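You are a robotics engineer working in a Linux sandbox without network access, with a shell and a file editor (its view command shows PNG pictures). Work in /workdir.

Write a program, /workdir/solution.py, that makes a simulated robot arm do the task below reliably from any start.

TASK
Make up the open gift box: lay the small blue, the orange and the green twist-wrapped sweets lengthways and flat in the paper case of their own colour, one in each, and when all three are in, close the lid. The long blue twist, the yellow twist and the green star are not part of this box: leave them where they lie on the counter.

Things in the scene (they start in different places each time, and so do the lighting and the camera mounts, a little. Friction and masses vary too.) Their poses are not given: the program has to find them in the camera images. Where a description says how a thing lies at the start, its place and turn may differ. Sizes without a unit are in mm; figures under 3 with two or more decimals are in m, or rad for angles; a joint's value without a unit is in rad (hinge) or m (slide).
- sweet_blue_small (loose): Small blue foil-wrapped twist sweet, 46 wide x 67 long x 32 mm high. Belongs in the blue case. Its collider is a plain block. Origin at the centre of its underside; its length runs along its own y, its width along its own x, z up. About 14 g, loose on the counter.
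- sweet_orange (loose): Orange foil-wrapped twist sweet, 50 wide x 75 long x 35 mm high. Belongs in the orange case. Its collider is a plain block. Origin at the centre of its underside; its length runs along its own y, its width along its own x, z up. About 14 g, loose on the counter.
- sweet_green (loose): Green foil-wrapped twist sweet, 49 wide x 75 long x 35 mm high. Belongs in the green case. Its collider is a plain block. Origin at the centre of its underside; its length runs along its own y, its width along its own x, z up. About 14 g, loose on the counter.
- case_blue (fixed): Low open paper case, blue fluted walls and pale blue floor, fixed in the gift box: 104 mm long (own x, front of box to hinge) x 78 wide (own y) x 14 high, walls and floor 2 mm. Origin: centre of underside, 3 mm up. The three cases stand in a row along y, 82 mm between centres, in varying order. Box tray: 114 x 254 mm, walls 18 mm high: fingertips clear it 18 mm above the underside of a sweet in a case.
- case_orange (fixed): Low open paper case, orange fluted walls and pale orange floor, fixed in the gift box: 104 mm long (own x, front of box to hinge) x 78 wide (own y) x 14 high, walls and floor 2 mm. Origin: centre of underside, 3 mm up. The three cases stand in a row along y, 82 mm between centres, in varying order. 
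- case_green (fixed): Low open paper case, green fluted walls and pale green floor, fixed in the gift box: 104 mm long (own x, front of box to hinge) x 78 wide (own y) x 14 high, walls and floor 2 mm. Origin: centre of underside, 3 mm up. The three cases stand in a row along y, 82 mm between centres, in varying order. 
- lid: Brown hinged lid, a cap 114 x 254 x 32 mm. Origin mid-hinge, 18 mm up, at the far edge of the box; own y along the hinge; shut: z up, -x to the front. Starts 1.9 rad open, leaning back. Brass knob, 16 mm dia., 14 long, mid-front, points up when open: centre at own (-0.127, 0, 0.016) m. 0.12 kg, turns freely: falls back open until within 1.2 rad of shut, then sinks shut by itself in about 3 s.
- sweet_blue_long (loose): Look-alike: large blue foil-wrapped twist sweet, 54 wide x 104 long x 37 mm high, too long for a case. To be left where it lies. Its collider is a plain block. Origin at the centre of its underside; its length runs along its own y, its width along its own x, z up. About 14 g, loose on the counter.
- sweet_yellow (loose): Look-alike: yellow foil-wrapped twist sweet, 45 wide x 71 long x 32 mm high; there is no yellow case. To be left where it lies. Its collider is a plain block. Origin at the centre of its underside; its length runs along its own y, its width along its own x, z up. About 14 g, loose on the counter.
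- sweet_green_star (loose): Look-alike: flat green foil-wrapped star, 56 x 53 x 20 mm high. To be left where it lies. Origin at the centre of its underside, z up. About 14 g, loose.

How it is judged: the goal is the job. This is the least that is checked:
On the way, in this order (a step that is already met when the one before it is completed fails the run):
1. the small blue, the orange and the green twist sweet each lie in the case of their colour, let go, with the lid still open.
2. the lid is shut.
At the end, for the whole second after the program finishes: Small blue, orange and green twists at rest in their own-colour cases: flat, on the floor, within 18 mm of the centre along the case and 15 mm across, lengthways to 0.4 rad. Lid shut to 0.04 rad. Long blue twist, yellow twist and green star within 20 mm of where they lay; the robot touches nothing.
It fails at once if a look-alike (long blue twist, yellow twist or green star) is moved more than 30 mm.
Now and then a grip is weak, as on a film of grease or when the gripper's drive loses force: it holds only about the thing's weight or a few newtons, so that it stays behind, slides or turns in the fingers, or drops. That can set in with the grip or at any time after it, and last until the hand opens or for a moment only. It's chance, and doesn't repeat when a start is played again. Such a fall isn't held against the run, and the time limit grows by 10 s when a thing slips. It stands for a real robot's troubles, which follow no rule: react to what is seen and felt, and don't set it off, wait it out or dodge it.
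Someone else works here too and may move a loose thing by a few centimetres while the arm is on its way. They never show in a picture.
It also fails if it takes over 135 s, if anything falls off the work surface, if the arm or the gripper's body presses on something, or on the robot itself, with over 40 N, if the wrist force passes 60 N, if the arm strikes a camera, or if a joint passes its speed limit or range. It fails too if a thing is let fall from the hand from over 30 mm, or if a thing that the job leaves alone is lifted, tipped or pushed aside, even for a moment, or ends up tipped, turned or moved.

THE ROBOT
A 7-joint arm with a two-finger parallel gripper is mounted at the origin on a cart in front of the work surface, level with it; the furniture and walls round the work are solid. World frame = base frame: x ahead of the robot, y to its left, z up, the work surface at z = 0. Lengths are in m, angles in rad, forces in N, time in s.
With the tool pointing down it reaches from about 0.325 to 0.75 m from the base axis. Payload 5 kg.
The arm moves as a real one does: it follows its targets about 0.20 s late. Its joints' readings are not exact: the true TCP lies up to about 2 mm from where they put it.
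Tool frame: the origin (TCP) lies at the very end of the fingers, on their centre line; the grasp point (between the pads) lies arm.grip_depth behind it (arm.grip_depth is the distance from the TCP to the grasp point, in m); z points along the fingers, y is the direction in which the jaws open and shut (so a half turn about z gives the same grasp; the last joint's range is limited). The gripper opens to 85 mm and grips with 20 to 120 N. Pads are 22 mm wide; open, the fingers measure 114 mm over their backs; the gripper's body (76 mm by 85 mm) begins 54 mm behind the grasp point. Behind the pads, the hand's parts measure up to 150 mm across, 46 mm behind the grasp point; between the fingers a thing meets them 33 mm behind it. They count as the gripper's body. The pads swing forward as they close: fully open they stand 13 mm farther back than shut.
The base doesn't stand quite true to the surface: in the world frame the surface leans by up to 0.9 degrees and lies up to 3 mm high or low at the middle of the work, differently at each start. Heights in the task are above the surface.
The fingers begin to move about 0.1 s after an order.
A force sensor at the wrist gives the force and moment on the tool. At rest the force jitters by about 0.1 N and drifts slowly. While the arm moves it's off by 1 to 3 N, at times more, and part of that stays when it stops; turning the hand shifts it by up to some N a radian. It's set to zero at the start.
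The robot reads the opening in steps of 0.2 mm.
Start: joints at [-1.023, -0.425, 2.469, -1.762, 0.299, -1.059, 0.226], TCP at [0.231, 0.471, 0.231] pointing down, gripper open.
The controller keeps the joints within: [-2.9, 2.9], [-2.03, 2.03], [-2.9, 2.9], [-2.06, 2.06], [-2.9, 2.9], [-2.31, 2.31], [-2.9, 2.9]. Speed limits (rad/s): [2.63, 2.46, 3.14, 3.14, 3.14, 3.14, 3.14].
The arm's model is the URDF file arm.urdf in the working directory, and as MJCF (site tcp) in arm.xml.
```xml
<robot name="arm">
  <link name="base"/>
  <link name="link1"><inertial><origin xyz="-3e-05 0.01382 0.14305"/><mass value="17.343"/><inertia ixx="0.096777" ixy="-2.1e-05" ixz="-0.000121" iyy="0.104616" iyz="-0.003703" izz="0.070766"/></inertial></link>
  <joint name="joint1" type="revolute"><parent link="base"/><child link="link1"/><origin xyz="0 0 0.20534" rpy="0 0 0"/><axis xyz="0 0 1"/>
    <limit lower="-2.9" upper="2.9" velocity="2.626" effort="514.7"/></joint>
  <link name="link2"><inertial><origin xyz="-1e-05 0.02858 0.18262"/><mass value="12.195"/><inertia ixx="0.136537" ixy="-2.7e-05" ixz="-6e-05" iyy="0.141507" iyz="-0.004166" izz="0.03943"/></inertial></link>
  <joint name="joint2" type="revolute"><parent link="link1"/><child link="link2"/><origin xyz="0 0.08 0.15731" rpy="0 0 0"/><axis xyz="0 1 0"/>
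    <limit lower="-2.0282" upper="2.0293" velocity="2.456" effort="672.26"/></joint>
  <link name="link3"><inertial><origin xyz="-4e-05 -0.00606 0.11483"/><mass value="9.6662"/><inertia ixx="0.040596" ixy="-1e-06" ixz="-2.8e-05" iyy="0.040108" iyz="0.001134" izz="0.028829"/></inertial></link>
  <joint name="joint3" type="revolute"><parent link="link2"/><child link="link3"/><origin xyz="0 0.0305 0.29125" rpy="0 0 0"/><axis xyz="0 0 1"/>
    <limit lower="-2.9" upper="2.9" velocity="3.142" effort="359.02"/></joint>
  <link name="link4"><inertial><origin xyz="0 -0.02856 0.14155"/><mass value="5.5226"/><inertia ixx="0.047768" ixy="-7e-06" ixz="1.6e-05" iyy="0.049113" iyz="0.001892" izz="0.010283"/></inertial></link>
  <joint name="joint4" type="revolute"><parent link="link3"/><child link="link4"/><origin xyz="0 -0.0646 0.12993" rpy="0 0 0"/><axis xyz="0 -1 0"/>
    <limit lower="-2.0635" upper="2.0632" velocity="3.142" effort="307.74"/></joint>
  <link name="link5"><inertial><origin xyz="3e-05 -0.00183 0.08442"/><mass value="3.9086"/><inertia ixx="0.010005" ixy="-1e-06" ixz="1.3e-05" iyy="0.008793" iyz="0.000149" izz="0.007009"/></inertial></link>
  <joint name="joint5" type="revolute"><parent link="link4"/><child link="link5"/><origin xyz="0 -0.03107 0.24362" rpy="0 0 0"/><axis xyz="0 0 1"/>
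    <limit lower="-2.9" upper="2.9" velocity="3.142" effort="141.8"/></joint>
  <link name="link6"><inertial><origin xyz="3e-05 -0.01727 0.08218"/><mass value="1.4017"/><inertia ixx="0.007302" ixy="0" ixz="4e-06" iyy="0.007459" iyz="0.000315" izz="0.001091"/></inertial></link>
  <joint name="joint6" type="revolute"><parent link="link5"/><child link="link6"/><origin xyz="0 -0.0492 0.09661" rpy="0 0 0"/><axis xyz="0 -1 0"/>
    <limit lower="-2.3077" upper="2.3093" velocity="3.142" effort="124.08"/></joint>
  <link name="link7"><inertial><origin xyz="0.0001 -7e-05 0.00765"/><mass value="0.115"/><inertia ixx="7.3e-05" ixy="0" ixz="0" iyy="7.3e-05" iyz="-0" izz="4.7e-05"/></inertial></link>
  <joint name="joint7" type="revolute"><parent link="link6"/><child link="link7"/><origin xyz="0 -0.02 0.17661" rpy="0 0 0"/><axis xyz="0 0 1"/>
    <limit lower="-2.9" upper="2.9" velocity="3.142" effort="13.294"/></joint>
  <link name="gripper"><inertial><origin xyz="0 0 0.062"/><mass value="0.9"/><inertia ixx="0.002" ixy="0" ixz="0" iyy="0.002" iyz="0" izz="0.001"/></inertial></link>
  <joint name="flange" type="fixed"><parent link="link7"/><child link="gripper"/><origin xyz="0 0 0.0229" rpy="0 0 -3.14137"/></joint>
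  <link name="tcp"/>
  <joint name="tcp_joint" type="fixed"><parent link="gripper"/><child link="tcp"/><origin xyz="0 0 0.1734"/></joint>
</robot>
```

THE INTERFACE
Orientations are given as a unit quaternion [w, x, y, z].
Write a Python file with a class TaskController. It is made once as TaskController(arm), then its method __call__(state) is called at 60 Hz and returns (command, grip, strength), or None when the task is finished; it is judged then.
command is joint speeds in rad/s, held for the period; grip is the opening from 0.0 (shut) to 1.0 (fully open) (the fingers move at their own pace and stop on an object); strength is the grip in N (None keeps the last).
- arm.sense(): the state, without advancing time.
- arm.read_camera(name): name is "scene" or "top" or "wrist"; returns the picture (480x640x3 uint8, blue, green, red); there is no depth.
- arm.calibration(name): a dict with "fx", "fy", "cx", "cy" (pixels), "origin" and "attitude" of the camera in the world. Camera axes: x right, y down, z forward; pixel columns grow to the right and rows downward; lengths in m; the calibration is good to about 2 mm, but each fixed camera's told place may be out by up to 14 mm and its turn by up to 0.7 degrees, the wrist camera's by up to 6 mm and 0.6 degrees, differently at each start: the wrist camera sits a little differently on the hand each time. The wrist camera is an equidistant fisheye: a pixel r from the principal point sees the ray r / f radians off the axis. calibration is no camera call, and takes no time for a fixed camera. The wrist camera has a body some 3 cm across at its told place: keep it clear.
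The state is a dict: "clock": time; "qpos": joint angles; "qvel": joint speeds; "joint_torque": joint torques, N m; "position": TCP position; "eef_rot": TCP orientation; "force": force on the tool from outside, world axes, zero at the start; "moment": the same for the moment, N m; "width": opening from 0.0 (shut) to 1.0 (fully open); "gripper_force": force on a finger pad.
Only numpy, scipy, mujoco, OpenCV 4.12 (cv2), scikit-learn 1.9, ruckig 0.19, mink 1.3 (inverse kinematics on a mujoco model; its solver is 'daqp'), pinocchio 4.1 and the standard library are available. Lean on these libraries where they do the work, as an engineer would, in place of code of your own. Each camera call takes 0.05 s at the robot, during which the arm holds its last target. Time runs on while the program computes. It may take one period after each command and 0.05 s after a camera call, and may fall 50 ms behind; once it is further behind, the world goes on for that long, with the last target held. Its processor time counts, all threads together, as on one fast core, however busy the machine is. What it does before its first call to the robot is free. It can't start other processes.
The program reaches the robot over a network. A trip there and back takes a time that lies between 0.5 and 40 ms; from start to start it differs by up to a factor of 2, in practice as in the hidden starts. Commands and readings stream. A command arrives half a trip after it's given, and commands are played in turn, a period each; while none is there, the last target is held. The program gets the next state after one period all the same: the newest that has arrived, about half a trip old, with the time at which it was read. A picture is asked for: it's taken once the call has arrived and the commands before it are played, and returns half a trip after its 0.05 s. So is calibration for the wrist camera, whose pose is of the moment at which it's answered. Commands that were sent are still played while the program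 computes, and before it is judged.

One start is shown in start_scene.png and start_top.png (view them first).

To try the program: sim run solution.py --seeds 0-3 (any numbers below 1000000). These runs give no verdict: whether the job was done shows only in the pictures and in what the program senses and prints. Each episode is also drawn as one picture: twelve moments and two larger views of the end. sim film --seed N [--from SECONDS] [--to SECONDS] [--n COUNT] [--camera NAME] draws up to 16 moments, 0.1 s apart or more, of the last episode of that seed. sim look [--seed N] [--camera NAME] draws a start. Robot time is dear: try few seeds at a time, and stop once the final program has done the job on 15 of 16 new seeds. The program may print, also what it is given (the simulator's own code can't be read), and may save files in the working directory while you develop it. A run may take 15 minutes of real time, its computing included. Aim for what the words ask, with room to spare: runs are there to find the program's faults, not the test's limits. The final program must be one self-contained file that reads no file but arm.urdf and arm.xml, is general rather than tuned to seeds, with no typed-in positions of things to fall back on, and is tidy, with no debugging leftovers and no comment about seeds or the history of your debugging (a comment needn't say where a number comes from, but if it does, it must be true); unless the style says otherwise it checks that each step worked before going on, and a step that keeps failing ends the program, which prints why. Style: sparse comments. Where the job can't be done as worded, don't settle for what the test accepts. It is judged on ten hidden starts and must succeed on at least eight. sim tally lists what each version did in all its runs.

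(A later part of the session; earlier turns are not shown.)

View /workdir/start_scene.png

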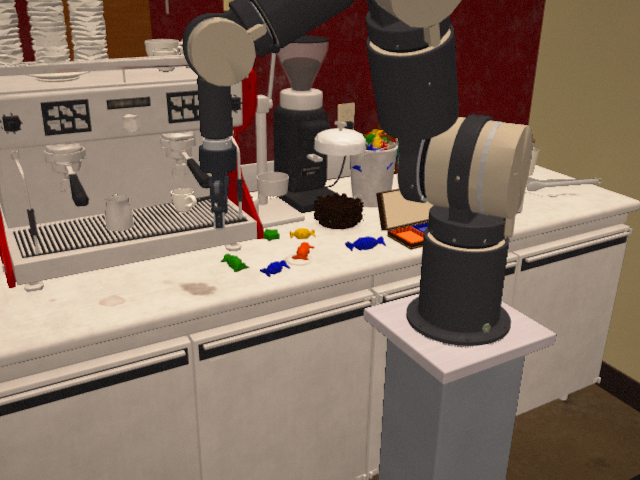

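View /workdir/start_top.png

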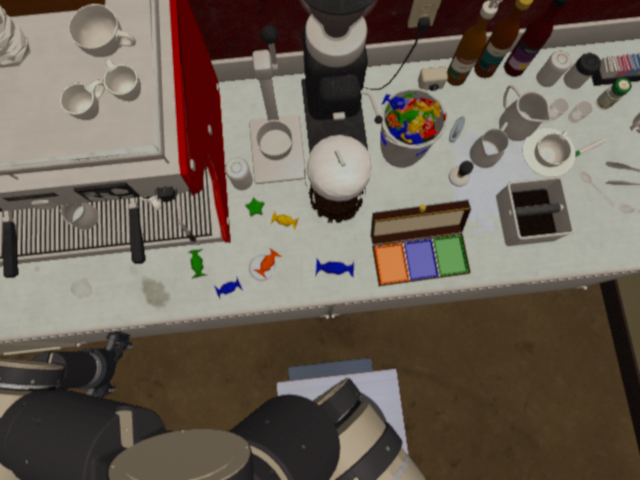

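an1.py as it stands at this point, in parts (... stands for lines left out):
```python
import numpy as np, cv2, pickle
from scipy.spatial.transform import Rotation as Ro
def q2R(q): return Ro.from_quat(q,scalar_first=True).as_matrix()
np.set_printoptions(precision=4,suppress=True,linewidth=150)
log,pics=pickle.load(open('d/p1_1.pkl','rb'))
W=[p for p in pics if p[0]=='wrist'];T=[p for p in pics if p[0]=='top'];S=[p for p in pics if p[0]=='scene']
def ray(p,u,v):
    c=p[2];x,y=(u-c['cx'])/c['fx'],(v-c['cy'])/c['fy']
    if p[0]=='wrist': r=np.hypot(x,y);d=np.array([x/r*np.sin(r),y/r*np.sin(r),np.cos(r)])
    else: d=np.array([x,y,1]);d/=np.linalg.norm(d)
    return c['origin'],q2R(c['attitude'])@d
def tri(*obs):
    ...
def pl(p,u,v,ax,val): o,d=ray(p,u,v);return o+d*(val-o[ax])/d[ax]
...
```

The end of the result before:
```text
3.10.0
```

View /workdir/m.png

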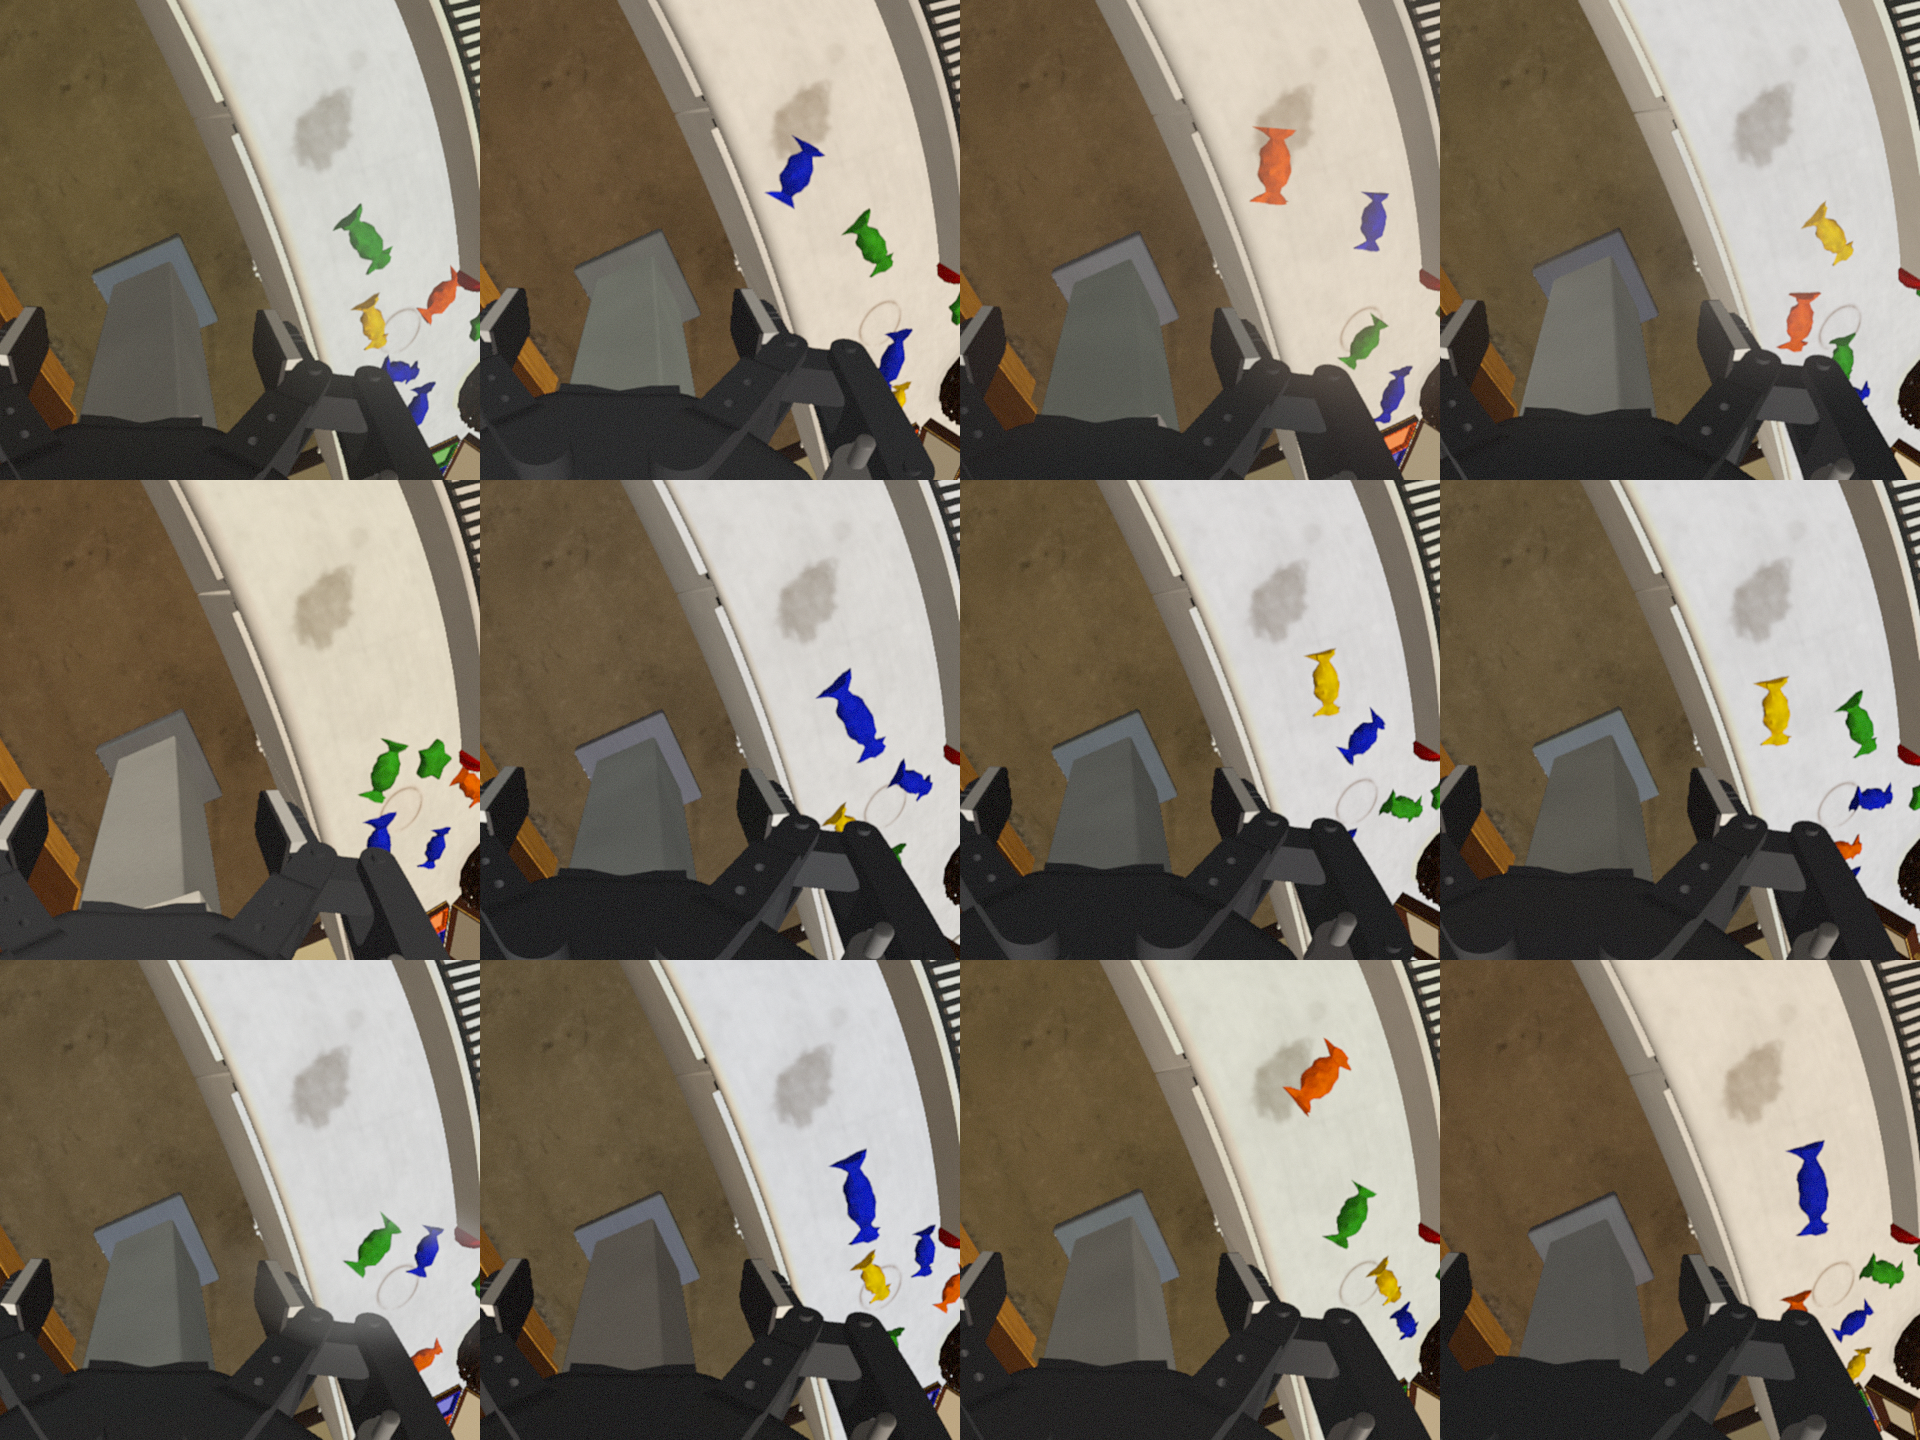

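```bash
cd /workdir; cat > solution.py <<'E'
"""Lay three twist sweets in the cases of their colour and close the gift box."""
import itertools
from dataclasses import dataclass, replace

import cv2
import mink
import mujoco
import numpy as np
import ruckig
from scipy.interpolate import CubicSpline
from scipy.optimize import least_squares
from scipy.spatial.transform import Rotation

DT = 1 / 60
UP = np.array([0.0, 0.0, 1.0])

# Width, length, height. The sweets that go into the box are named after their colour.
SIZES = {
    "blue": (0.046, 0.067, 0.032),
    "orange": (0.050, 0.075, 0.035),
    "green": (0.049, 0.075, 0.035),
    "long blue": (0.054, 0.104, 0.037),
    "yellow": (0.045, 0.071, 0.032),
    "star": (0.056, 0.056, 0.020),
}
WANTED = ("blue", "orange", "green")
# Hue range in degrees; least chroma and brightness as shares of the counter's white.
COLOURS = {
    "blue": (210, 265, 0.13, 0.0),
    "orange": (8, 37, 0.27, 0.42),
    "green": (80, 155, 0.12, 0.0),
    "yellow": (39, 62, 0.33, 0.42),
}
CASE_HALF = np.array([0.052, 0.039])
CASE_PITCH, CASE_FLOOR, CASE_RIM = 0.082, 0.005, 0.017
TRAY_HALF, TRAY_TOP = np.array([0.057, 0.127]), 0.018
LID_OPEN, LID_RELEASE, LID_THICK = 1.9, 0.95, 0.032
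KNOB = np.array([-0.127, 0.0, 0.016])

# The searched part of the counter, and keep-out volumes for the fixed furniture round it.
WORK_LOW, WORK_HIGH = np.array([0.32, -0.50]), np.array([0.72, 0.56])
KEEP_OUT_BOXES = [
    ((0.525, 0.238, 0.0), (1.1, 1.1, 0.13)),    # espresso machine, drip tray
    ((0.545, 0.238, 0.0), (1.1, 1.1, 0.56)),    # espresso machine, body
    ((0.690, -0.36, 0.0), (1.1, 0.24, 0.22)),   # shaker, press, bucket
    ((0.770, -0.20, 0.0), (1.1, 0.24, 0.70)),   # grinder, press lever
    ((0.420, -0.70, 0.0), (0.62, -0.485, 0.12)),  # knock box
]
KEEP_OUT_RODS = [
    ((0.445, 0.420, 0.258), (0.58, 0.420, 0.284), 0.018),  # filter handle
    ((0.515, 0.309, 0.130), (0.53, 0.309, 0.340), 0.010),  # steam wand
    ((0.530, 0.300, 0.420), (0.57, 0.300, 0.420), 0.025),  # steam knob
    ((0.632, -0.058, 0.0), (0.632, -0.058, 0.33), 0.082),  # bean jar
    ((0.660, -0.415, 0.0), (0.660, -0.415, 0.10), 0.030),  # tamper
]
ARM_RODS = [
    ("link2", (0, 0.03, 0.10), (0, 0.03, 0.29), 0.088),
    ("link3", (0, -0.13, 0.13), (0, 0.09, 0.13), 0.088),
    ("link4", (0, -0.03, 0.08), (0, -0.03, 0.26), 0.070),
    ("link5", (0, 0, 0), (0, 0, 0.06), 0.060),
    ("link5", (0, -0.088, 0.097), (0, 0.08, 0.097), 0.060),
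    ("link6", (0, -0.02, 0.05), (0, -0.02, 0.18), 0.034),
    ("gripper", (0, 0, -0.02), (0, 0, 0.10), 0.043),
]

MAX_GAP, PAD_HALF, GRIP_FORCE = 0.085, 0.011, 20.0
JOINT_SPEEDS = np.array([1.5, 1.4, 1.8, 1.8, 1.9, 1.9, 2.2])
SWIVELS = (-0.9, -0.45, 0.0, 0.5, -1.3)  # values of joint 3, the redundant one, best first
HOVER, LOW_HOVER = 0.065, 0.030
TRIES = 5


class Failure(Exception):
    """The job cannot go on."""


class Retry(Exception):
    """This attempt at a step went wrong."""


def rot(axis, angle):
    return Rotation.from_euler(axis, angle).as_matrix()


def from_quat(quat):
    return Rotation.from_quat(quat, scalar_first=True).as_matrix()


def hand_down(yaw, tilt=0.0):
    """Tool pointing down, camera side towards yaw, tilted about the jaw axis."""
    return rot("z", yaw) @ np.diag([1.0, -1.0, -1.0]) @ rot("y", tilt)


def wrap(angle, period=2 * np.pi):
    return (angle + period / 2) % period - period / 2


def setback(gap):
    """How far the fingertips stand behind the TCP at this opening."""
    return 0.0572 - np.sqrt(0.0575 ** 2 - (gap / 2 - 0.0055) ** 2)


def disc(radius):
    return cv2.getStructuringElement(cv2.MORPH_ELLIPSE, (2 * int(radius) + 1,) * 2)


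@dataclass
class Sweet:
    centre: np.ndarray
    yaw: float
    whole: bool = True


@dataclass
class Box:
    """Origin under the middle case; own x points to the hinge."""
    origin: np.ndarray
    yaw: float
    slots: dict

    def to_world(self, local):
        return self.origin + np.asarray(local) @ rot("z", self.yaw).T

    def to_local(self, point):
        return (point - self.origin) @ rot("z", self.yaw)

    def case(self, colour, height):
        return self.to_world([0.0, self.slots[colour] * CASE_PITCH, height])

    def on_lid(self, local, angle):
        return self.to_world(rot("y", angle) @ local + [TRAY_HALF[0], 0.0, TRAY_TOP])

    def covers(self, points, margin=0.0):
        return (np.abs(self.to_local(points)[..., :2]) < TRAY_HALF + margin).all(-1)


@dataclass
class Grasp:
    q: np.ndarray
    pos: np.ndarray
    rot: np.ndarray
    gap: float
    span: float
    sweet: Sweet


class View:
    """A picture with its camera; a wrist picture also has the hand's pose and opening."""

    def __init__(self, image, lens, hand=None, gap=0.0):
        self.image, self.hand, self.gap = image, hand, gap
        self.focal = np.array([lens["fx"], lens["fy"]])
        self.middle = np.array([lens["cx"], lens["cy"]])
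        self.origin, self.rot = np.asarray(lens["origin"]), from_quat(lens["attitude"])

    def mounted(self, mount):
        pos, turn = self.hand
        self.origin, self.rot = pos + turn @ mount[0], turn @ mount[1]
        return self

    def project(self, points):
        p = (points - self.origin) @ self.rot
        if self.hand is None:
            return p[..., :2] / p[..., 2:] * self.focal + self.middle
        r = np.hypot(p[..., :1], p[..., 1:2]) + 1e-9
        return p[..., :2] * (np.arctan2(r, p[..., 2:]) / r) * self.focal + self.middle

    def fisheye_rays(self, pixels):
        a = (pixels - self.middle) / self.focal
        r = np.linalg.norm(a, axis=-1, keepdims=True)
        return np.concatenate([a * np.sinc(r / np.pi), np.cos(r)], -1)

    def behind_hand(self, points):
        if self.hand is None:
            return np.zeros(points.shape[:-1], bool)
        pos, turn = self.hand
        eye = (self.origin - pos) @ turn
        ray = (points - self.origin) @ turn
        slope = ray / np.maximum(-ray[..., :1], 1e-6)
        near, far = eye + slope * (eye[0] - PAD_HALF), eye + slope * (eye[0] + PAD_HALF)
        up_finger = -setback(self.gap) - near[..., 2]
        finger = ((up_finger > -0.002) & (np.abs(far[..., 1]) > self.gap / 2 - 0.001)
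                  & (np.abs(near[..., 1]) < self.gap / 2 + 0.02 + up_finger))
        return finger | (slope[..., 2] < 1.1)


class Chart:
    """A view redrawn to scale on a level of the counter, with a mask for each colour."""

    def __init__(self, view, surface, height, low=WORK_LOW, high=WORK_HIGH, step=0.002):
        self.view, self.step = view, step
        xy = np.stack(np.meshgrid(*map(np.arange, low, high, (step, step)), indexing="ij"), -1)
        self.points = np.dstack([xy, surface[0] + xy @ surface[1:] + height])
        uv = view.project(self.points).astype(np.float32)
        seen = ((uv > 1) & (uv < (638, 478))).all(-1) & ~view.behind_hand(self.points)
        self.fringe = cv2.dilate((~seen).astype(np.uint8), disc(1)) > 0
        coarse = view.image[::8, ::8].reshape(-1, 3).astype(np.float32)
        darkest = coarse.min(1)
        white = np.median(coarse[darkest >= np.percentile(darkest, 85)], 0)
        smooth = view.image if view.hand is None else cv2.GaussianBlur(view.image, (0, 0), 1.0)
        self.bgr = cv2.remap(smooth, uv, None, cv2.INTER_LINEAR) / white
        hue, saturation, value = cv2.split(cv2.cvtColor(self.bgr, cv2.COLOR_BGR2HSV))
        self.masks = {
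            colour: ((hue > a) & (hue < b) & (saturation * value > chroma) & (value > bright))
            for colour, (a, b, chroma, bright) in COLOURS.items()}

    def morph(self, mask, operation, radius):
        return cv2.morphologyEx(mask.astype(np.uint8), operation, disc(radius / self.step)) > 0

    def blobs(self, mask, least_area):
        """Yields a Sweet, the area, the length and the width of each patch, largest first."""
        _, labels, stats, _ = cv2.connectedComponentsWithStats(mask.astype(np.uint8))
        areas = stats[1:, cv2.CC_STAT_AREA] * self.step ** 2
        for i in np.argsort(-areas)[:np.sum(areas > least_area)]:
            patch = labels == i + 1
            points = self.points[patch]
            spread, axes = np.linalg.eigh(np.cov(points[:, :2].T))
            width, length = np.sqrt(12 * spread)
            yaw = np.arctan2(axes[1, 1], axes[0, 1])
            yield Sweet(points.mean(0), yaw, not self.fringe[patch].any()), areas[i], length, width

    def cases(self):
        found = {}
        for colour in WANTED:
            solid = self.morph(self.masks[colour], cv2.MORPH_CLOSE, 0.003)
            for blob, area, _, _ in self.blobs(self.morph(solid, cv2.MORPH_OPEN, 0.024), 0.006):
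                if blob.whole and area < 0.011:
                    found.setdefault(colour, blob.centre)
        return found

    def along_sight(self, z):
        eye = self.view.origin
        return eye + (self.points - eye) * (z - eye[2]) / (self.points[..., 2:] - eye[2])

    def without_case(self, colour, box):
        """The colour's mask less its case: a sweet is darker than the pale floor."""
        centre = box.to_local(box.case(colour, 0))[:2]
        inset = [(CASE_HALF - np.abs(box.to_local(self.along_sight(box.origin[2] + z))[..., :2]
                                     - centre)).min(-1) for z in (CASE_FLOOR, CASE_RIM)]
        case = np.maximum(*inset) > -0.006
        floor = np.minimum(*inset) > 0.008
        mask = self.masks[colour]
        if not (case & mask).any():
            return mask
        pale = np.where(floor & mask, self.bgr.min(-1), 0).astype(np.float32)
        nearby = cv2.dilate(pale, np.ones((int(0.05 / self.step) | 1,) * 2, np.uint8))
        sure = mask & (~case | (floor & (pale < nearby - 0.11)))
        sure = self.morph(sure, cv2.MORPH_OPEN, 0.002)
        return sure | (mask & self.morph(sure, cv2.MORPH_CLOSE, 0.012))

    def sweets(self, box):
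        found = {}
        for colour, mask in self.masks.items():
            if self.view.hand is None or colour == "yellow":
                mask = mask & ~box.covers(self.points, 0.002)
            else:
                mask = self.without_case(colour, box)
            for blob, area, length, width in self.blobs(mask, 0.0007):
                name = colour
                if colour == "blue" and length > 0.086:
                    name = "long blue"
                elif colour == "green" and length < 1.35 * width:
                    name = "star"
                if 0.7 < length / SIZES[name][1] < 1.25 and width < 0.06:
                    if name not in found or (blob.whole and not found[name].whole):
                        found[name] = blob
        return found


def box_from_cases(cases):
    order = sorted(cases, key=lambda colour: cases[colour][1])
    row = cases[order[2]] - cases[order[0]]
    if abs(np.linalg.norm(row) - 2 * CASE_PITCH) > 0.02:
        raise Failure("the three cases do not stand in a row")
    origin = np.mean(list(cases.values()), 0) - CASE_RIM * UP
    return Box(origin, np.arctan2(-row[0], row[1]), dict(zip(order, (-1, 0, 1))))


def pad_outline(views):
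    """Rays, in the camera's frame, along the inner outline of both open pads."""
    grey = np.max([cv2.GaussianBlur(v.image, (0, 0), 0.7).mean(-1) for v in views], 0)
    view = views[0]
    pos, turn = view.hand
    middle = int(view.project(pos)[0])
    pixels, sides = [], []
    for side in (-1, 1):
        corner = pos + turn @ [-PAD_HALF, side * view.gap / 2, -setback(view.gap)]
        u, v = view.project(corner).astype(int)
        way = np.sign(u - middle)
        columns, rows = u + way * np.arange(-35, 50), np.arange(v - 55, v + 60)
        patch = grey[np.ix_(rows, columns)]
        level = (np.percentile(patch, 5) + np.median(patch[:40, :15])) / 2
        edge = np.full(len(rows), np.inf)
        for i, row in enumerate(patch):
            k = np.argmax(row < level)
            if k > 0:
                edge[i] = k - (level - row[k]) / (row[k - 1] - row[k])
        top = np.argmax(edge < 65)
        for i in range(top + 8, min(top + 68, len(rows)), 3):
            if np.isfinite(edge[i]):
                pixels.append((columns[0] + way * edge[i], rows[i]))
                sides.append(side)
    if min(sides.count(-1), sides.count(1)) < 8:
        raise Failure("the wrist camera does not show both pads")
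    return view.fisheye_rays(np.array(pixels)), np.array(sides)


def adjust(views, told_mount, box, pads, sightings):
    """Bundle adjustment of the wrist camera's mount, the counter's plane and the box.

    sightings holds (view index, "case" or "sweet", name, pixel).
    """
    rays, sides = pads
    gap = views[0].gap
    starts = {name: views[i].origin[:2] for i, kind, name, _ in sightings if kind == "sweet"}
    names = list(starts)

    def unpack(x):
        mount = told_mount[0] + x[:3], Rotation.from_rotvec(x[3:6]).as_matrix() @ told_mount[1]
        origin = np.append(x[9:11], x[6] + x[9:11] @ x[7:9])
        return mount, x[6:9], Box(origin, x[11], box.slots)

    def residuals(x):
        mount, surface, moved = unpack(x)
        ray = rays @ mount[1].T
        hit = mount[0] + ray * ((sides * gap / 2 - mount[0][1]) / ray[:, 1])[:, None]
        off_pad = np.maximum(-PAD_HALF - hit[:, 0], hit[:, 2] + setback(gap))
        out = [off_pad / 0.001, x[:3] / 0.004, x[3:6] / 0.007, x[7:9] / 0.012,
               [(x[6] + 0.5 * x[7]) / 0.004]]
        for i, kind, name, pixel in sightings:
            if kind == "case":
                xy, height = moved.case(name, 0)[:2], CASE_RIM
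            else:
                xy, height = x[12:].reshape(-1, 2)[names.index(name)], SIZES[name][2] / 2
            point = np.append(xy, surface[0] + xy @ surface[1:] + height)
            out.append((views[i].mounted(mount).project(point) - pixel) / 1.2)
        return np.concatenate(out)

    x = np.concatenate([np.zeros(9), box.origin[:2], [box.yaw], *starts.values()])
    x = least_squares(residuals, x, max_nfev=6).x
    return unpack(least_squares(residuals, x, loss="cauchy", f_scale=2.0, max_nfev=12).x)


class Planner:
    """Inverse kinematics and clearance checks on a model of the arm and its surroundings."""

    def __init__(self):
        spec = mujoco.MjSpec.from_file("arm.xml")
        kind = mujoco.mjtGeom
        world = spec.worldbody
        tool = spec.body("gripper").add_body(pos=spec.site("tcp").pos)
        for low, high in np.array(KEEP_OUT_BOXES):
            world.add_geom(type=kind.mjGEOM_BOX, pos=(low + high) / 2, size=(high - low) / 2)
        rods = [("world", *rod) for rod in KEEP_OUT_RODS] + ARM_RODS
        for body, start, end, radius in rods:
            spec.body(body).add_geom(type=kind.mjGEOM_CYLINDER, fromto=[*start, *end],
                                     size=[radius, 0, 0], mass=0)
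        tool.add_geom(name="camera", size=[0.021, 0, 0], pos=[0.01] * 3)
        for name in ("pad-1", "pad1", "knuckle-1", "knuckle1", "links", "load"):
            tool.add_geom(name=name, type=kind.mjGEOM_BOX, size=[0.07] * 3, pos=[0.01] * 3,
                          euler=[0.1, 0, 0])
        margins = {"tray": 0.001, "lid": 0.004, "knob": 0.004, **dict.fromkeys(SIZES, 0.003)}
        for name in margins:
            world.add_body(name=name, mocap=True, pos=[0, 0, -1]).add_geom(
                name=name, type=kind.mjGEOM_BOX, size=[0.1] * 3)
        self.model = spec.compile()
        self.config = mink.Configuration(self.model)
        self.data = self.config.data
        self.task = mink.FrameTask("tcp", "site", 1.0, 0.3, lm_damping=1e-3)
        self.swivel_held = mink.DofFreezingTask(self.model, [2])
        self.limits = self.model.jnt_range[:, 1] - 0.04
        on_arm = self.model.body_rootid[self.model.geom_bodyid] == self.model.body("link1").id
        self.own, self.others = np.flatnonzero(on_arm), np.flatnonzero(~on_arm)
        self.margins = np.array([margins.get(self.model.geom(g).name, 0.010) for g in self.others])

    def shape(self, name, half, pos=(0, 0, 0), turn=np.eye(3)):
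        geom = self.model.geom(name)
        geom.size, geom.pos = half, pos
        geom.quat = Rotation.from_matrix(turn).as_quat(scalar_first=True)
        geom.rbound = np.linalg.norm(half)

    def put(self, name, half, pos, turn):
        self.shape(name, half)
        slot = self.model.body(name).mocapid[0]
        self.data.mocap_pos[slot] = pos
        self.data.mocap_quat[slot] = Rotation.from_matrix(turn).as_quat(scalar_first=True)

    def set_scene(self, box, sweets, lid_angle=LID_OPEN):
        turn = rot("z", box.yaw)
        self.put("tray", [*TRAY_HALF, TRAY_TOP / 2], box.origin + TRAY_TOP / 2 * UP, turn)
        turn = turn @ rot("y", lid_angle)
        middle = box.on_lid([-TRAY_HALF[0], 0, LID_THICK / 2], lid_angle)
        self.put("lid", [*TRAY_HALF, LID_THICK / 2], middle, turn)
        self.put("knob", [0.008] * 3, box.on_lid(KNOB, lid_angle), turn)
        for name, (width, length, height) in SIZES.items():
            sweet = sweets.get(name, Sweet(-UP, 0.0))
            self.put(name, [length / 2, width / 2, height / 2], sweet.centre, rot("z", sweet.yaw))

    def set_hand(self, gap, load=None):
        """load is the half size, place and turn of a held sweet in the tool frame."""
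        tip = -setback(gap)
        for side in (-1, 1):
            self.shape(f"pad{side}", [PAD_HALF, 0.0073, 0.019],
                       [0, side * (gap / 2 + 0.0073), tip - 0.019])
            self.shape(f"knuckle{side}", [0.02, 0.016, 0.018],
                       [0, side * (gap / 2 + 0.016), tip - 0.056])
        self.shape("links", [0.02, 0.066 + 0.07 * gap, 0.022], [0, 0, -0.103])
        self.shape("load", *(load or ([0.001] * 3, [0, 0, -0.1])))

    def slack(self, q):
        """Least distance beyond the margins, capped at 25 mm."""
        self.config.update(q)
        pos, bound = self.data.geom_xpos, self.model.geom_rbound
        apart = np.linalg.norm(pos[self.own, None] - pos[self.others], axis=-1)
        least = 0.025
        for i, j in np.argwhere(apart - bound[self.own, None] - bound[self.others] < 0.035):
            gap = mujoco.mj_geomDistance(self.model, self.data, self.own[i], self.others[j],
                                         0.035, None)
            least = min(least, gap - self.margins[j])
        return least

    def pose(self, q):
        self.config.update(q)
        return self.data.site_xpos[0].copy(), self.data.site_xmat[0].reshape(3, 3).copy()

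    def solve(self, seed, pos, turn):
        """Joints for this pose, keeping the seed's joint 3; None if there are none."""
        self.config.update(np.clip(seed, -self.limits, self.limits))
        self.task.set_target(mink.SE3.from_rotation_and_translation(mink.SO3.from_matrix(turn), pos))
        for _ in range(14):
            if np.abs(self.task.compute_error(self.config)).max() < 1e-4:
                return self.config.q if (np.abs(self.config.q) < self.limits).all() else None
            step = mink.solve_ik(self.config, [self.task], 1.0, "daqp", 1e-7, limits=[],
                                 constraints=[self.swivel_held])
            self.config.integrate_inplace(step, min(1.0, 0.5 / (np.abs(step).max() + 1e-9)))
        return None

    def reach(self, pos, turn, swivel):
        bearing = np.arctan2(pos[1], pos[0])
        roll = wrap(bearing - np.arctan2(turn[1, 0], turn[0, 0]) + 0.55 * swivel)
        seed = [bearing - 0.55 * swivel, 1.05, swivel, -1.4, -swivel, -1.0, roll]
        return self.solve(np.array(seed), pos, turn)

    def best(self, options, judge):
        """The cheapest of (cost, option) pairs once judge(option) has added its own cost."""
        best_cost, best = np.inf, None
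        for cost, option in sorted(options, key=lambda pair: pair[0]):
            if cost >= best_cost:
                break
            verdict = judge(*option)
            if verdict and cost + verdict[0] < best_cost:
                best_cost, best = cost + verdict[0], verdict[1]
        return best

    def station(self, pos, turn, swivel, *offsets):
        """Joints at a pose and a cost for tightness there and at offsets from it, or None."""
        q = self.reach(pos, turn, swivel)
        slack = np.inf
        for offset in (0.0, *offsets):
            there = None if q is None else self.solve(q, pos + offset, turn)
            slack = -1.0 if there is None else min(slack, self.slack(there))
            if slack < 0:
                return None
        return 250 * max(0.0, 0.008 - slack), q

    def line(self, q, goal):
        start, turn = self.pose(q)
        knots = [q]
        for pos in np.linspace(start, goal, 5)[1:]:
            knots.append(self.solve(knots[-1], pos, turn))
            if knots[-1] is None:
                raise Retry("a straight move is out of reach")
        return knots

    def sweep(self, q0, q1, shun=()):
        """A clear curve between two postures, passing over the shunned points if it must."""
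        p0, p1 = self.pose(q0)[0], self.pose(q1)[0]
        count = int(max(np.linalg.norm(p1 - p0) / 0.03, np.abs(q1 - q0).max() / 0.2)) + 5
        u = np.linspace(0, 1, count)[:, None]
        needed = min(0.0, self.slack(q0), self.slack(q1)) - 0.001
        options = []
        for dx, dy, lift, early in itertools.product(
                (0, -0.05, 0.05, -0.1, 0.1, -0.17, -0.26), (0, -0.14, 0.14), (0, 0.12), (0, -1, 1)):
            bend = np.array([dx, dy, lift])
            curve = p0 + u * (p1 - p0) + 2 * u * (1 - u) * bend
            cost = np.linalg.norm(bend * [1, 1, 3]) + 0.15 * abs(early)
            for point in shun:
                cost += 2 * np.mean(np.clip(1 - np.hypot(*(curve - point)[:, :2].T) / 0.07, 0, 1))
            if shun:
                cost += 40 * np.mean(np.maximum(0, WORK_LOW[0] + 0.07 - curve[:, 0]))
            options.append((cost, (curve, u + early * u * (1 - u))))

        def judge(curve, blend):
            knots = q0 + blend * (q1 - q0)
            for i in [*range(1, count - 1, 3), *range(2, count - 1, 3), *range(3, count - 1, 3)]:
                q = self.solve(knots[i], curve[i], self.pose(knots[i])[1])
                if q is None or self.slack(q) < needed:
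                    return None
                knots[i] = q
            return 0.0, knots

        knots = self.best(options, judge)
        if knots is None:
            raise Retry("no clear way was found")
        return knots


class TaskController:
    def __init__(self, arm):
        self.arm = arm
        self.planner = Planner()
        self.job = self.run()
        self.state = self.target = None
        self.gap = MAX_GAP
        self.surface = np.zeros(3)  # z at the origin and the slopes along x and y
        self.lens = self.mount = self.box = None
        self.sweets = {}

    def __call__(self, state):
        self.state = state
        if self.target is None:
            self.target = np.array(state["qpos"])
        try:
            target = next(self.job)
        except StopIteration:
            return None
        speeds = np.clip((target - self.target) / DT, -1.2 * JOINT_SPEEDS, 1.2 * JOINT_SPEEDS)
        self.target = self.target + speeds * DT
        return speeds, self.gap / MAX_GAP, GRIP_FORCE

    def say(self, text):
        print(f"{self.state['clock']:6.1f} s  {text}")

    # Motion. These generators yield one joint target per period.

    def opening(self):
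        return self.state["width"] * MAX_GAP

    def hold(self, seconds):
        for _ in range(round(seconds / DT)):
            yield self.target

    def settle(self):
        for _ in range(60):
            if np.abs(self.state["qpos"] - self.target).max() < 0.002:
                return
            yield self.target

    def follow(self, knots, speed, span=None):
        """Runs through the knots; with a span, stops if a sweet that wide leaves the hand."""
        path = CubicSpline(np.linspace(0, 1, len(knots)), knots)
        length = np.linalg.norm(np.diff([self.planner.pose(q)[0] for q in knots], axis=0), axis=1).sum()
        steepest = np.abs(path(np.linspace(0, 1, 40), 1)).max(0) + 1e-6
        rate = min(speed / (length + 1e-6), (JOINT_SPEEDS / steepest).min(), 5.0)
        timing, order, now = ruckig.Ruckig(1, DT), ruckig.InputParameter(1), ruckig.OutputParameter(1)
        order.current_position, order.target_position = [0.0], [1.0]
        order.max_velocity, order.max_acceleration, order.max_jerk = [rate], [rate / 0.3], [rate / 0.04]
        force, lost, running = self.state["force"], False, True
        while running:
            running = timing.update(order, now) == ruckig.Result.Working
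            now.pass_to_input(order)
            yield path(min(now.new_position[0], 1.0))
            if np.linalg.norm(self.state["force"] - force) > 15:
                yield from self.yield_to_contact()
                raise Retry("the hand met something")
            if span and self.opening() < span - 0.006:
                lost = True
                order.control_interface = ruckig.ControlInterface.Velocity
        if lost:
            raise Retry("the sweet slipped out")

    def yield_to_contact(self):
        measured = self.state["qpos"]
        for _ in range(6):
            yield measured

    def line(self, goal, speed, span=None):
        yield from self.follow(self.planner.line(self.target, goal), speed, span)

    def travel(self, q):
        if np.abs(q - self.target).max() > 0.002:
            self.planner.set_scene(self.box, self.sweets)
            self.planner.set_hand(self.gap)
            yield from self.follow(self.planner.sweep(self.target, q), 0.4)

    def jaws(self, gap):
        self.gap = gap
        yield from self.hold(0.2)
        for _ in range(20):
            before = self.opening()
            yield from self.hold(0.1)
            if abs(self.opening() - before) < 0.0005:
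                return

    def feel_down(self, depth, span):
        """Creeps down until the held sweet is felt to rest; tells whether it was."""
        start = self.target
        end = self.planner.line(start, self.planner.pose(start)[0] - depth * UP)[-1]
        pushes = [self.state["force"][2]] * 12
        for share in np.arange(0, 1, 0.005 * DT / depth):
            yield start + share * (end - start)
            pushes.append(self.state["force"][2])
            if pushes[-1] - np.median(pushes[-12:]) > 1.2:
                yield from self.yield_to_contact()
                return True
            if self.opening() < span - 0.006:
                break
        return False

    # Seeing.

    def snap(self):
        yield from self.settle()
        image = self.arm.read_camera("wrist")
        state = self.arm.sense()
        hand = np.array(state["position"]), from_quat(state["eef_rot"])
        return View(image, self.lens, hand, state["width"] * MAX_GAP).mounted(self.mount)

    def level(self, point):
        return self.surface[0] + point[:2] @ self.surface[1:]

    def rest_level(self, point):
        return self.level(point) + CASE_FLOOR * self.box.covers(point)

    def spot(self, view, around, radius):
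        """The sweets round a point, each placed at the height of its own centre."""
        chart = Chart(view, self.surface, around[2] - self.level(around),
                      np.maximum(around[:2] - radius, WORK_LOW - 0.03),
                      np.minimum(around[:2] + radius, WORK_HIGH), radius / 150)
        return chart.sweets(self.box)

    def note(self, view, found):
        for name, sweet in found.items():
            if sweet.whole:
                z = self.rest_level(sweet.centre) + SIZES[name][2] / 2
                sight = sweet.centre - view.origin
                sweet.centre = view.origin + sight * (z - view.origin[2]) / sight[2]
                self.sweets[name] = sweet
        return {name for name, sweet in found.items() if sweet.whole}

    def look(self, around, radius=0.15):
        """Updates the sweets that lie round a point and returns their names."""
        view = yield from self.snap()
        around = np.append(around[:2], self.rest_level(around) + 0.017)
        return self.note(view, self.spot(view, around, radius))

    def viewpoint(self, point, height, yaw=None):
        """A clear posture from which the wrist camera has the point in sight."""
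        self.planner.set_scene(self.box, self.sweets)
        self.planner.set_hand(MAX_GAP)
        if yaw is None:
            turn = self.planner.pose(self.target)[1]
            yaw = np.arctan2(turn[1, 0], turn[0, 0])
        options = []
        for turned, tilt, (rank, swivel), back in itertools.product(
                np.arange(-5, 7) * np.pi / 6, (0, 0.25, -0.25), enumerate(SWIVELS[:3]), (0, 0.05, 0.1)):
            turn = hand_down(yaw + turned, tilt)
            pos = np.array([point[0] - back, point[1], 0]) - turn @ [0.035, 0, height]
            options.append((abs(turned) + 2 * abs(tilt) + 0.4 * rank + 10 * back, (pos, turn, swivel)))
        q = self.planner.best(options, self.planner.station)
        if q is None:
            raise Retry("there is no clear viewpoint")
        return q

    def overview(self):
        view = View(self.arm.read_camera("top"), self.arm.calibration("top"))
        chart = Chart(view, self.surface, CASE_RIM)
        cases = chart.cases()
        if len(cases) < 3:
            raise Retry("the top camera does not show all three cases")
        self.box = box_from_cases(cases)
        self.note(view, chart.sweets(self.box))
        yield self.target

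    def survey(self):
        """Wrist pictures along the counter fix the camera's mount, the surface and the box."""
        self.lens = self.arm.calibration("wrist")
        pos, turn = self.state["position"], from_quat(self.state["eef_rot"])
        told = (self.lens["origin"] - pos) @ turn, turn.T @ from_quat(self.lens["attitude"])
        self.mount = told
        self.planner.model.geom("camera").pos = told[0]
        left = max([sweet.centre[1] for sweet in self.sweets.values()], default=0.0)
        stops = np.linspace([0.46, min(left - 0.05, 0.28), 0], self.box.to_world([-0.02, 0, 0]), 4)
        views = []
        for i, (point, yaw) in enumerate(zip([*stops, self.box.origin], (-0.3, 0.3, -0.3, 0.3, -1.6))):
            q = self.viewpoint(point, 0.2, yaw)
            if i == 0:
                yield from self.unfold(q)
            yield from self.travel(q)
            views.append((yield from self.snap()))

        pads = pad_outline(views)
        self.mount = adjust(views, told, self.box, pads, [])[0]
        sightings, charts = [], [Chart(v.mounted(self.mount), self.surface, CASE_RIM) for v in views]
        for i, chart in enumerate(charts):
            sightings += [(i, "case", colour, chart.view.project(centre))
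                          for colour, centre in chart.cases().items()]
        if len({colour for _, _, colour, _ in sightings}) < 2:
            raise Failure("the wrist camera does not find the cases")
        self.box = adjust(views, told, self.box, pads, sightings)[2]
        found = [chart.sweets(self.box) for chart in charts]
        for i, view in enumerate(views):
            sightings += [(i, "sweet", name, view.project(sweet.centre))
                          for name, sweet in found[i].items() if sweet.whole]
        self.mount, self.surface, self.box = adjust(views, told, self.box, pads, sightings)
        for view in views:
            chart = Chart(view.mounted(self.mount), self.surface, CASE_RIM)
            self.note(view, chart.sweets(self.box))

    def unfold(self, q):
        """Changes from the start posture to the working one, in front of the counter."""
        clear = self.planner.reach(np.array([0.33, 0.27, 0.25]), self.planner.pose(q)[1], SWIVELS[0])
        knots = np.linspace(self.target, q, 25)
        if min(map(self.planner.slack, knots)) < 0.02:
            knots = np.linspace(self.target, clear, 25)
        yield from self.follow(knots, 0.5)

    def search(self, name):
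        """Looks for a sweet where it was last known, then all along the counter."""
        self.gap = MAX_GAP
        last = [self.sweets[name].centre] if name in self.sweets else []
        others = [np.array([0.47, y, 0.0]) for y in (-0.3, -0.1, 0.1, 0.3)]
        others.sort(key=lambda point: np.linalg.norm(point - self.state["position"]))
        for point in last + others:
            yield from self.travel(self.viewpoint(point, 0.17))
            if name in (yield from self.look(point, 0.25)):
                return
        raise Retry("it is nowhere to be seen")

    # Handling the sweets.

    def plan_grasp(self, name, like=None):
        """The best clear grasp; like is a grasp whose orientation is cheap to keep."""
        sweet = self.sweets[name]
        width, length, height = SIZES[name]
        self.planner.set_scene(self.box, {n: s for n, s in self.sweets.items() if n != name})
        along = rot("z", sweet.yaw)[:, 0]
        options = []
        for quarter, tilt in itertools.product(range(4), (0, 0.15, -0.15, 0.3, -0.3, 0.45, -0.45)):
            turn = hand_down(sweet.yaw + quarter * np.pi / 2, tilt)
            endwise = quarter % 2
            span = length if endwise else width
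            cost = 2.5 * endwise + 3 * abs(tilt) + 0.1 * (1 - turn[0, 0])
            if like:
                cost += 0.6 * (np.abs(turn - like.rot).max() > 0.12)
            for (rank, swivel), shift, play, rise in itertools.product(
                    enumerate(SWIVELS), (0, -0.01, 0.01), (0.016, 0.010), (0.017, 0.022)):
                if (endwise and shift) or (tilt and (shift or rise > 0.02)):
                    continue
                touch = sweet.centre + shift * along
                touch[2] += rise - height / 2 + PAD_HALF * np.sin(abs(tilt)) + 0.007 * np.cos(tilt)
                pos = touch + (0.007 + setback(span)) * turn[:, 2]
                extra = 0.2 * rank + 90 * abs(shift) + 80 * (0.016 - play) + 260 * (rise - 0.017)
                if like:
                    extra += 0.6 * (abs(swivel - like.q[2]) > 0.01)
                options.append((cost + extra, (pos, turn, swivel, min(span + play, MAX_GAP), span)))

        def judge(pos, turn, swivel, gap, span):
            self.planner.set_hand(gap)
            verdict = self.planner.station(pos, turn, swivel, HOVER / 2 * UP, HOVER * UP)
            return verdict and (verdict[0], Grasp(verdict[1], pos, turn, gap, span, sweet))

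        grasp = self.planner.best(options, judge)
        if grasp is None:
            raise Retry("there is no room for the hand")
        return grasp

    def approach(self, name):
        """Comes down over the sweet, looking again until it lies where the grasp expects it."""
        grasp = self.plan_grasp(name)
        height = HOVER
        for _ in range(6):
            above = self.planner.solve(grasp.q, grasp.pos + height * UP, grasp.rot)
            self.gap = grasp.gap
            yield from self.travel(above)
            if name not in (yield from self.look(grasp.sweet.centre)):
                raise Retry("it is not where it was seen")
            old, grasp = grasp, self.plan_grasp(name, grasp)
            moved, turned = np.linalg.norm(grasp.pos - old.pos), np.abs(grasp.q - old.q).max()
            if height == LOW_HOVER and moved < 0.004 and turned < 0.1:
                return grasp
            if moved < 0.015 and turned < 0.25:
                height = LOW_HOVER
            else:
                height = HOVER
                yield from self.line(old.pos + HOVER * UP, 0.15)
        raise Retry("it does not hold still")

    def pick(self, name):
        grasp = yield from self.approach(name)
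        self.gap = grasp.gap
        above = self.planner.solve(grasp.q, grasp.pos + 0.75 * LOW_HOVER * UP, grasp.rot)
        yield from self.follow([self.target, above], 0.08)
        yield from self.line(grasp.pos, 0.05)
        yield from self.settle()
        yield from self.jaws(0.0)
        if abs(self.opening() - grasp.span) > 0.005:
            problem = f"the jaws closed to {1000 * self.opening():.0f} mm"
            yield from self.jaws(grasp.gap)
            raise Retry(problem)
        yield from self.line(grasp.pos + HOVER * UP, 0.12, grasp.span)
        return grasp

    def plan_place(self, name, grasp):
        """Joints and TCP position at which the held sweet rests in its case."""
        width, length, height = SIZES[name]
        self.planner.set_scene(self.box, {n: s for n, s in self.sweets.items() if n != name})
        self.planner.set_hand(min(grasp.span + 0.012, MAX_GAP))
        inside = (grasp.sweet.centre - grasp.pos) @ grasp.rot
        centre = self.box.case(name, 0)
        centre[2] = self.level(centre) + CASE_FLOOR + height / 2
        options = []
        for flip, (rank, swivel), forward in itertools.product((0, np.pi), enumerate(SWIVELS), (0, 0.005)):
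            turn = rot("z", self.box.yaw + flip - grasp.sweet.yaw) @ grasp.rot
            pos = centre - forward * rot("z", self.box.yaw)[:, 0] - turn @ inside
            options.append((0.3 * rank + 100 * forward, (pos, turn, swivel)))

        def judge(pos, turn, swivel):
            verdict = self.planner.station(pos, turn, swivel, HOVER / 2 * UP, HOVER * UP)
            return verdict and (verdict[0] + 0.2 * abs(verdict[1][6] - self.target[6]), verdict[1])

        q = self.planner.best(options, judge)
        if q is None:
            raise Retry("there is no room for the hand at the case")
        load = [length / 2, width / 2, height / 2], inside, grasp.rot.T @ rot("z", grasp.sweet.yaw)
        self.planner.set_hand(grasp.span, load)
        return q, inside

    def place(self, name, grasp):
        q, inside = self.plan_place(name, grasp)
        pos, turn = self.planner.pose(q)
        above = self.planner.solve(q, pos + HOVER * UP, turn)
        shun = [sweet.centre for other, sweet in self.sweets.items() if other != name]
        yield from self.follow(self.planner.sweep(self.target, above, shun), 0.3, grasp.span)

        view = yield from self.snap()
        expected = view.hand[0] + view.hand[1] @ inside
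        held = self.spot(view, expected, 0.08).get(name)
        shift = np.linalg.norm((held.centre - expected)[:2]) if held else np.inf
        clearance = 0.006
        if shift > 0.005 or self.box.covers(grasp.sweet.centre, 0.03):
            clearance = 0.020
            if shift < 0.03:
                pos[:2] -= (held.centre - expected)[:2]
        yield from self.line(pos + clearance * UP, 0.08, grasp.span)
        yield from self.settle()
        yield from self.feel_down(clearance + 0.004, grasp.span)
        yield from self.jaws(min(grasp.span + 0.012, MAX_GAP))
        self.sweets[name] = Sweet(pos + turn @ inside, self.box.yaw)
        yield from self.line(pos + HOVER * UP, 0.12)
        self.gap = MAX_GAP
        if name not in (yield from self.look(self.sweets[name].centre)) or not self.in_case(name):
            raise Retry("it does not lie well in its case")

    def in_case(self, name):
        if name not in self.sweets:
            return False
        sweet = self.sweets[name]
        off = np.abs(self.box.to_local(sweet.centre) - self.box.to_local(self.box.case(name, 0)))
        return off[0] < 0.012 and off[1] < 0.010 and abs(wrap(sweet.yaw - self.box.yaw, np.pi)) < 0.25

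    def back_off(self, name):
        """Leaves the hand empty and above everything on the counter."""
        yield from self.settle()
        pos = self.planner.pose(self.target)[0]
        if self.gap == 0 and self.opening() > 0.02:
            span = self.opening()
            drop = pos[2] - self.rest_level(pos) - 0.012
            yield from self.feel_down(max(drop, 0.001), span)
            yield from self.jaws(min(span + 0.012, MAX_GAP))
        if self.gap == 0 and name in self.sweets:
            self.sweets[name] = replace(self.sweets[name], centre=np.append(pos[:2], 0.017))
        top = self.rest_level(pos) + 0.02 + HOVER
        if self.planner.pose(self.target)[0][2] < top - 0.01:
            yield from self.line(np.append(pos[:2], top), 0.1)

    def pack(self, name):
        for attempt in range(TRIES):
            try:
                if attempt or name not in self.sweets:
                    yield from self.back_off(name)
                    yield from self.search(name)
                if not self.in_case(name):
                    grasp = yield from self.pick(name)
                    yield from self.place(name, grasp)
                self.say(f"the {name} sweet is in its case")
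                return
            except Retry as problem:
                self.say(f"{name} sweet: {problem}")
        yield from self.back_off(name)
        raise Failure(f"the {name} sweet was not packed in {TRIES} tries")

    def inspect(self):
        """Names of the sweets that are not seen to lie well in their cases."""
        self.gap = MAX_GAP
        unseen = set(WANTED)
        for point in [self.box.origin] + [self.box.case(name, 0) for name in WANTED]:
            yield from self.travel(self.viewpoint(point, 0.16))
            unseen -= yield from self.look(self.box.origin, 0.2)
            if not unseen:
                break
        return [name for name in WANTED if name in unseen or not self.in_case(name)]

    # The lid.

    def push_lid(self):
        """Draws the lid forward from behind with shut fingers, past where it sinks by itself."""
        tip = 0.102
        behind = self.box.to_local(self.box.on_lid([-2 * TRAY_HALF[0], 0, LID_THICK], LID_OPEN))[0]
        start = behind + PAD_HALF + 0.014
        lean = (LID_THICK - (tip - TRAY_TOP) * np.cos(LID_RELEASE)) / np.sin(LID_RELEASE)
        end = TRAY_HALF[0] + lean + PAD_HALF
        stroke = self.box.to_world([end - start, 0, 0]) - self.box.origin
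        self.gap = 0.0
        self.planner.set_scene(self.box, self.sweets)
        self.planner.set_hand(0.0)
        options = [(0.3 * rank + 5 * abs(side),
                    (self.box.to_world([start, side, tip]), hand_down(self.box.yaw + flip), swivel))
                   for side, flip, (rank, swivel)
                   in itertools.product((-0.05, 0.05, -0.08, 0.08), (0, np.pi), enumerate(SWIVELS))]

        def judge(pos, turn, swivel):
            verdict = self.planner.station(pos, turn, swivel, 0.07 * UP, 0.07 * UP + stroke)
            return verdict and (verdict[0] + 0.2 * abs(verdict[1][6] - self.target[6]), verdict[1])

        q = self.planner.best(options, judge)
        if q is None:
            raise Retry("there is no room behind the lid")
        pos, turn = self.planner.pose(q)
        yield from self.travel(self.planner.solve(q, pos + 0.07 * UP, turn))
        yield from self.line(pos, 0.1)
        yield from self.settle()
        yield from self.line(pos + stroke, 0.05)
        yield from self.settle()
        yield from self.line(pos + stroke + 0.07 * UP, 0.1)

    def lid_angle(self):
        view = yield from self.snap()
        return 0.0

    def close_lid(self):
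        for _ in range(3):
            try:
                yield from self.push_lid()
                self.gap = MAX_GAP
                yield from self.travel(self.viewpoint(self.box.on_lid(KNOB, 0), 0.18))
                for _ in range(8):
                    yield from self.hold(0.4)
                    angle = yield from self.lid_angle()
                if angle < 0.04:
                    return
            except Retry as problem:
                self.say(f"lid: {problem}")
        raise Failure("the lid does not shut")

    def run(self):
        try:
            yield from self.overview()
            yield from self.survey()
            todo = sorted(WANTED, key=lambda n: self.sweets[n].centre[1] if n in self.sweets else 1)
            for _ in range(3):
                for name in todo:
                    yield from self.pack(name)
                todo = yield from self.inspect()
                if not todo:
                    break
            else:
                raise Failure(f"not seen to lie well in the box: {', '.join(todo)}")
            yield from self.close_lid()
            self.say("done: three sweets packed and the lid shut")
        except (Failure, Retry) as reason:
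            self.say(f"giving up: {reason}")
        yield from self.hold(0.3)
E
cat > t1.py <<'E'
from solution import *
import pickle,glob,time
np.set_printoptions(precision=4,suppress=True,linewidth=150)
log,pics=pickle.load(open('d/p1_1.pkl','rb'))
top=[p for p in pics if p[0]=='top'][0]
bad=0;t=time.time()
for f in sorted(glob.glob('L/top*')):
    ch=Chart(View(cv2.imread(f),top[2]),np.zeros(3),.017,WORK_LOW-.03,WORK_HIGH+[0.01,.05]);cs=ch.cases()
    if len(cs)<3: print(f,'cases',list(cs));continue
    b=box_from_cases(cs);s=ch.sweets(b)
    if len(s)<6: print(f,set(SIZES)-set(s),[(c,round(a*1e6),round(l*1e3),round(w*1e3)) for c in ch.masks for _,a,l,w in ch.blobs(ch.masks[c],.0005)])
print((time.time()-t)/100)
W=[p for p in pics if p[0]=='wrist']
lens=W[0][2];st=W[0][3];R=from_quat(st['eef_rot']);told=((lens['origin']-st['position'])@R,R.T@from_quat(lens['attitude']))
views=[View(p[1],lens,(p[3]['position'],from_quat(p[3]['eef_rot'])),p[3]['width']*.085).mounted(told) for p in [W[i] for i in (1,4,5,6,7,8)]]
ch=Chart(View(top[1],top[2]),np.zeros(3),.017);box=box_from_cases(ch.cases());print(box)
pads=pad_outline(views);t=time.time()
mount=adjust(views,told,box,pads,[])[0];print(mount[0]-told[0],time.time()-t)
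S=[]
for i,v in enumerate(views):
    c=Chart(v.mounted(mount),np.zeros(3),.017)
    S+=[(i,'case',k,v.project(p)) for k,p in c.cases().items()]+[(i,'sweet',k,v.project(p.centre)) for k,p in c.sweets(box).items() if p.whole]
    print([(k,round(a*1e6),round(l*1e3),round(w*1e3),b.whole) for k in c.masks for b,a,l,w in c.blobs(c.masks[k],.0005)])
print([s[:3] for s in S]);t=time.time()
m,s,b=adjust(views,told,box,pads,S);print(m[0]-told[0],Rotation.from_matrix(m[1]@told[1].T).as_rotvec(),s,b,s@[1,.41,.06],time.time()-t)
E
python t1.py
```

```text
Traceback (most recent call last):
  File "/workdir/t1.py", line 10, in <module>
    b=box_from_cases(cs);s=ch.sweets(b)
  File "/workdir/solution.py", line 274, in box_from_cases
    raise Failure("the three cases do not stand in a row")
solution.Failure: the three cases do not stand in a row
```

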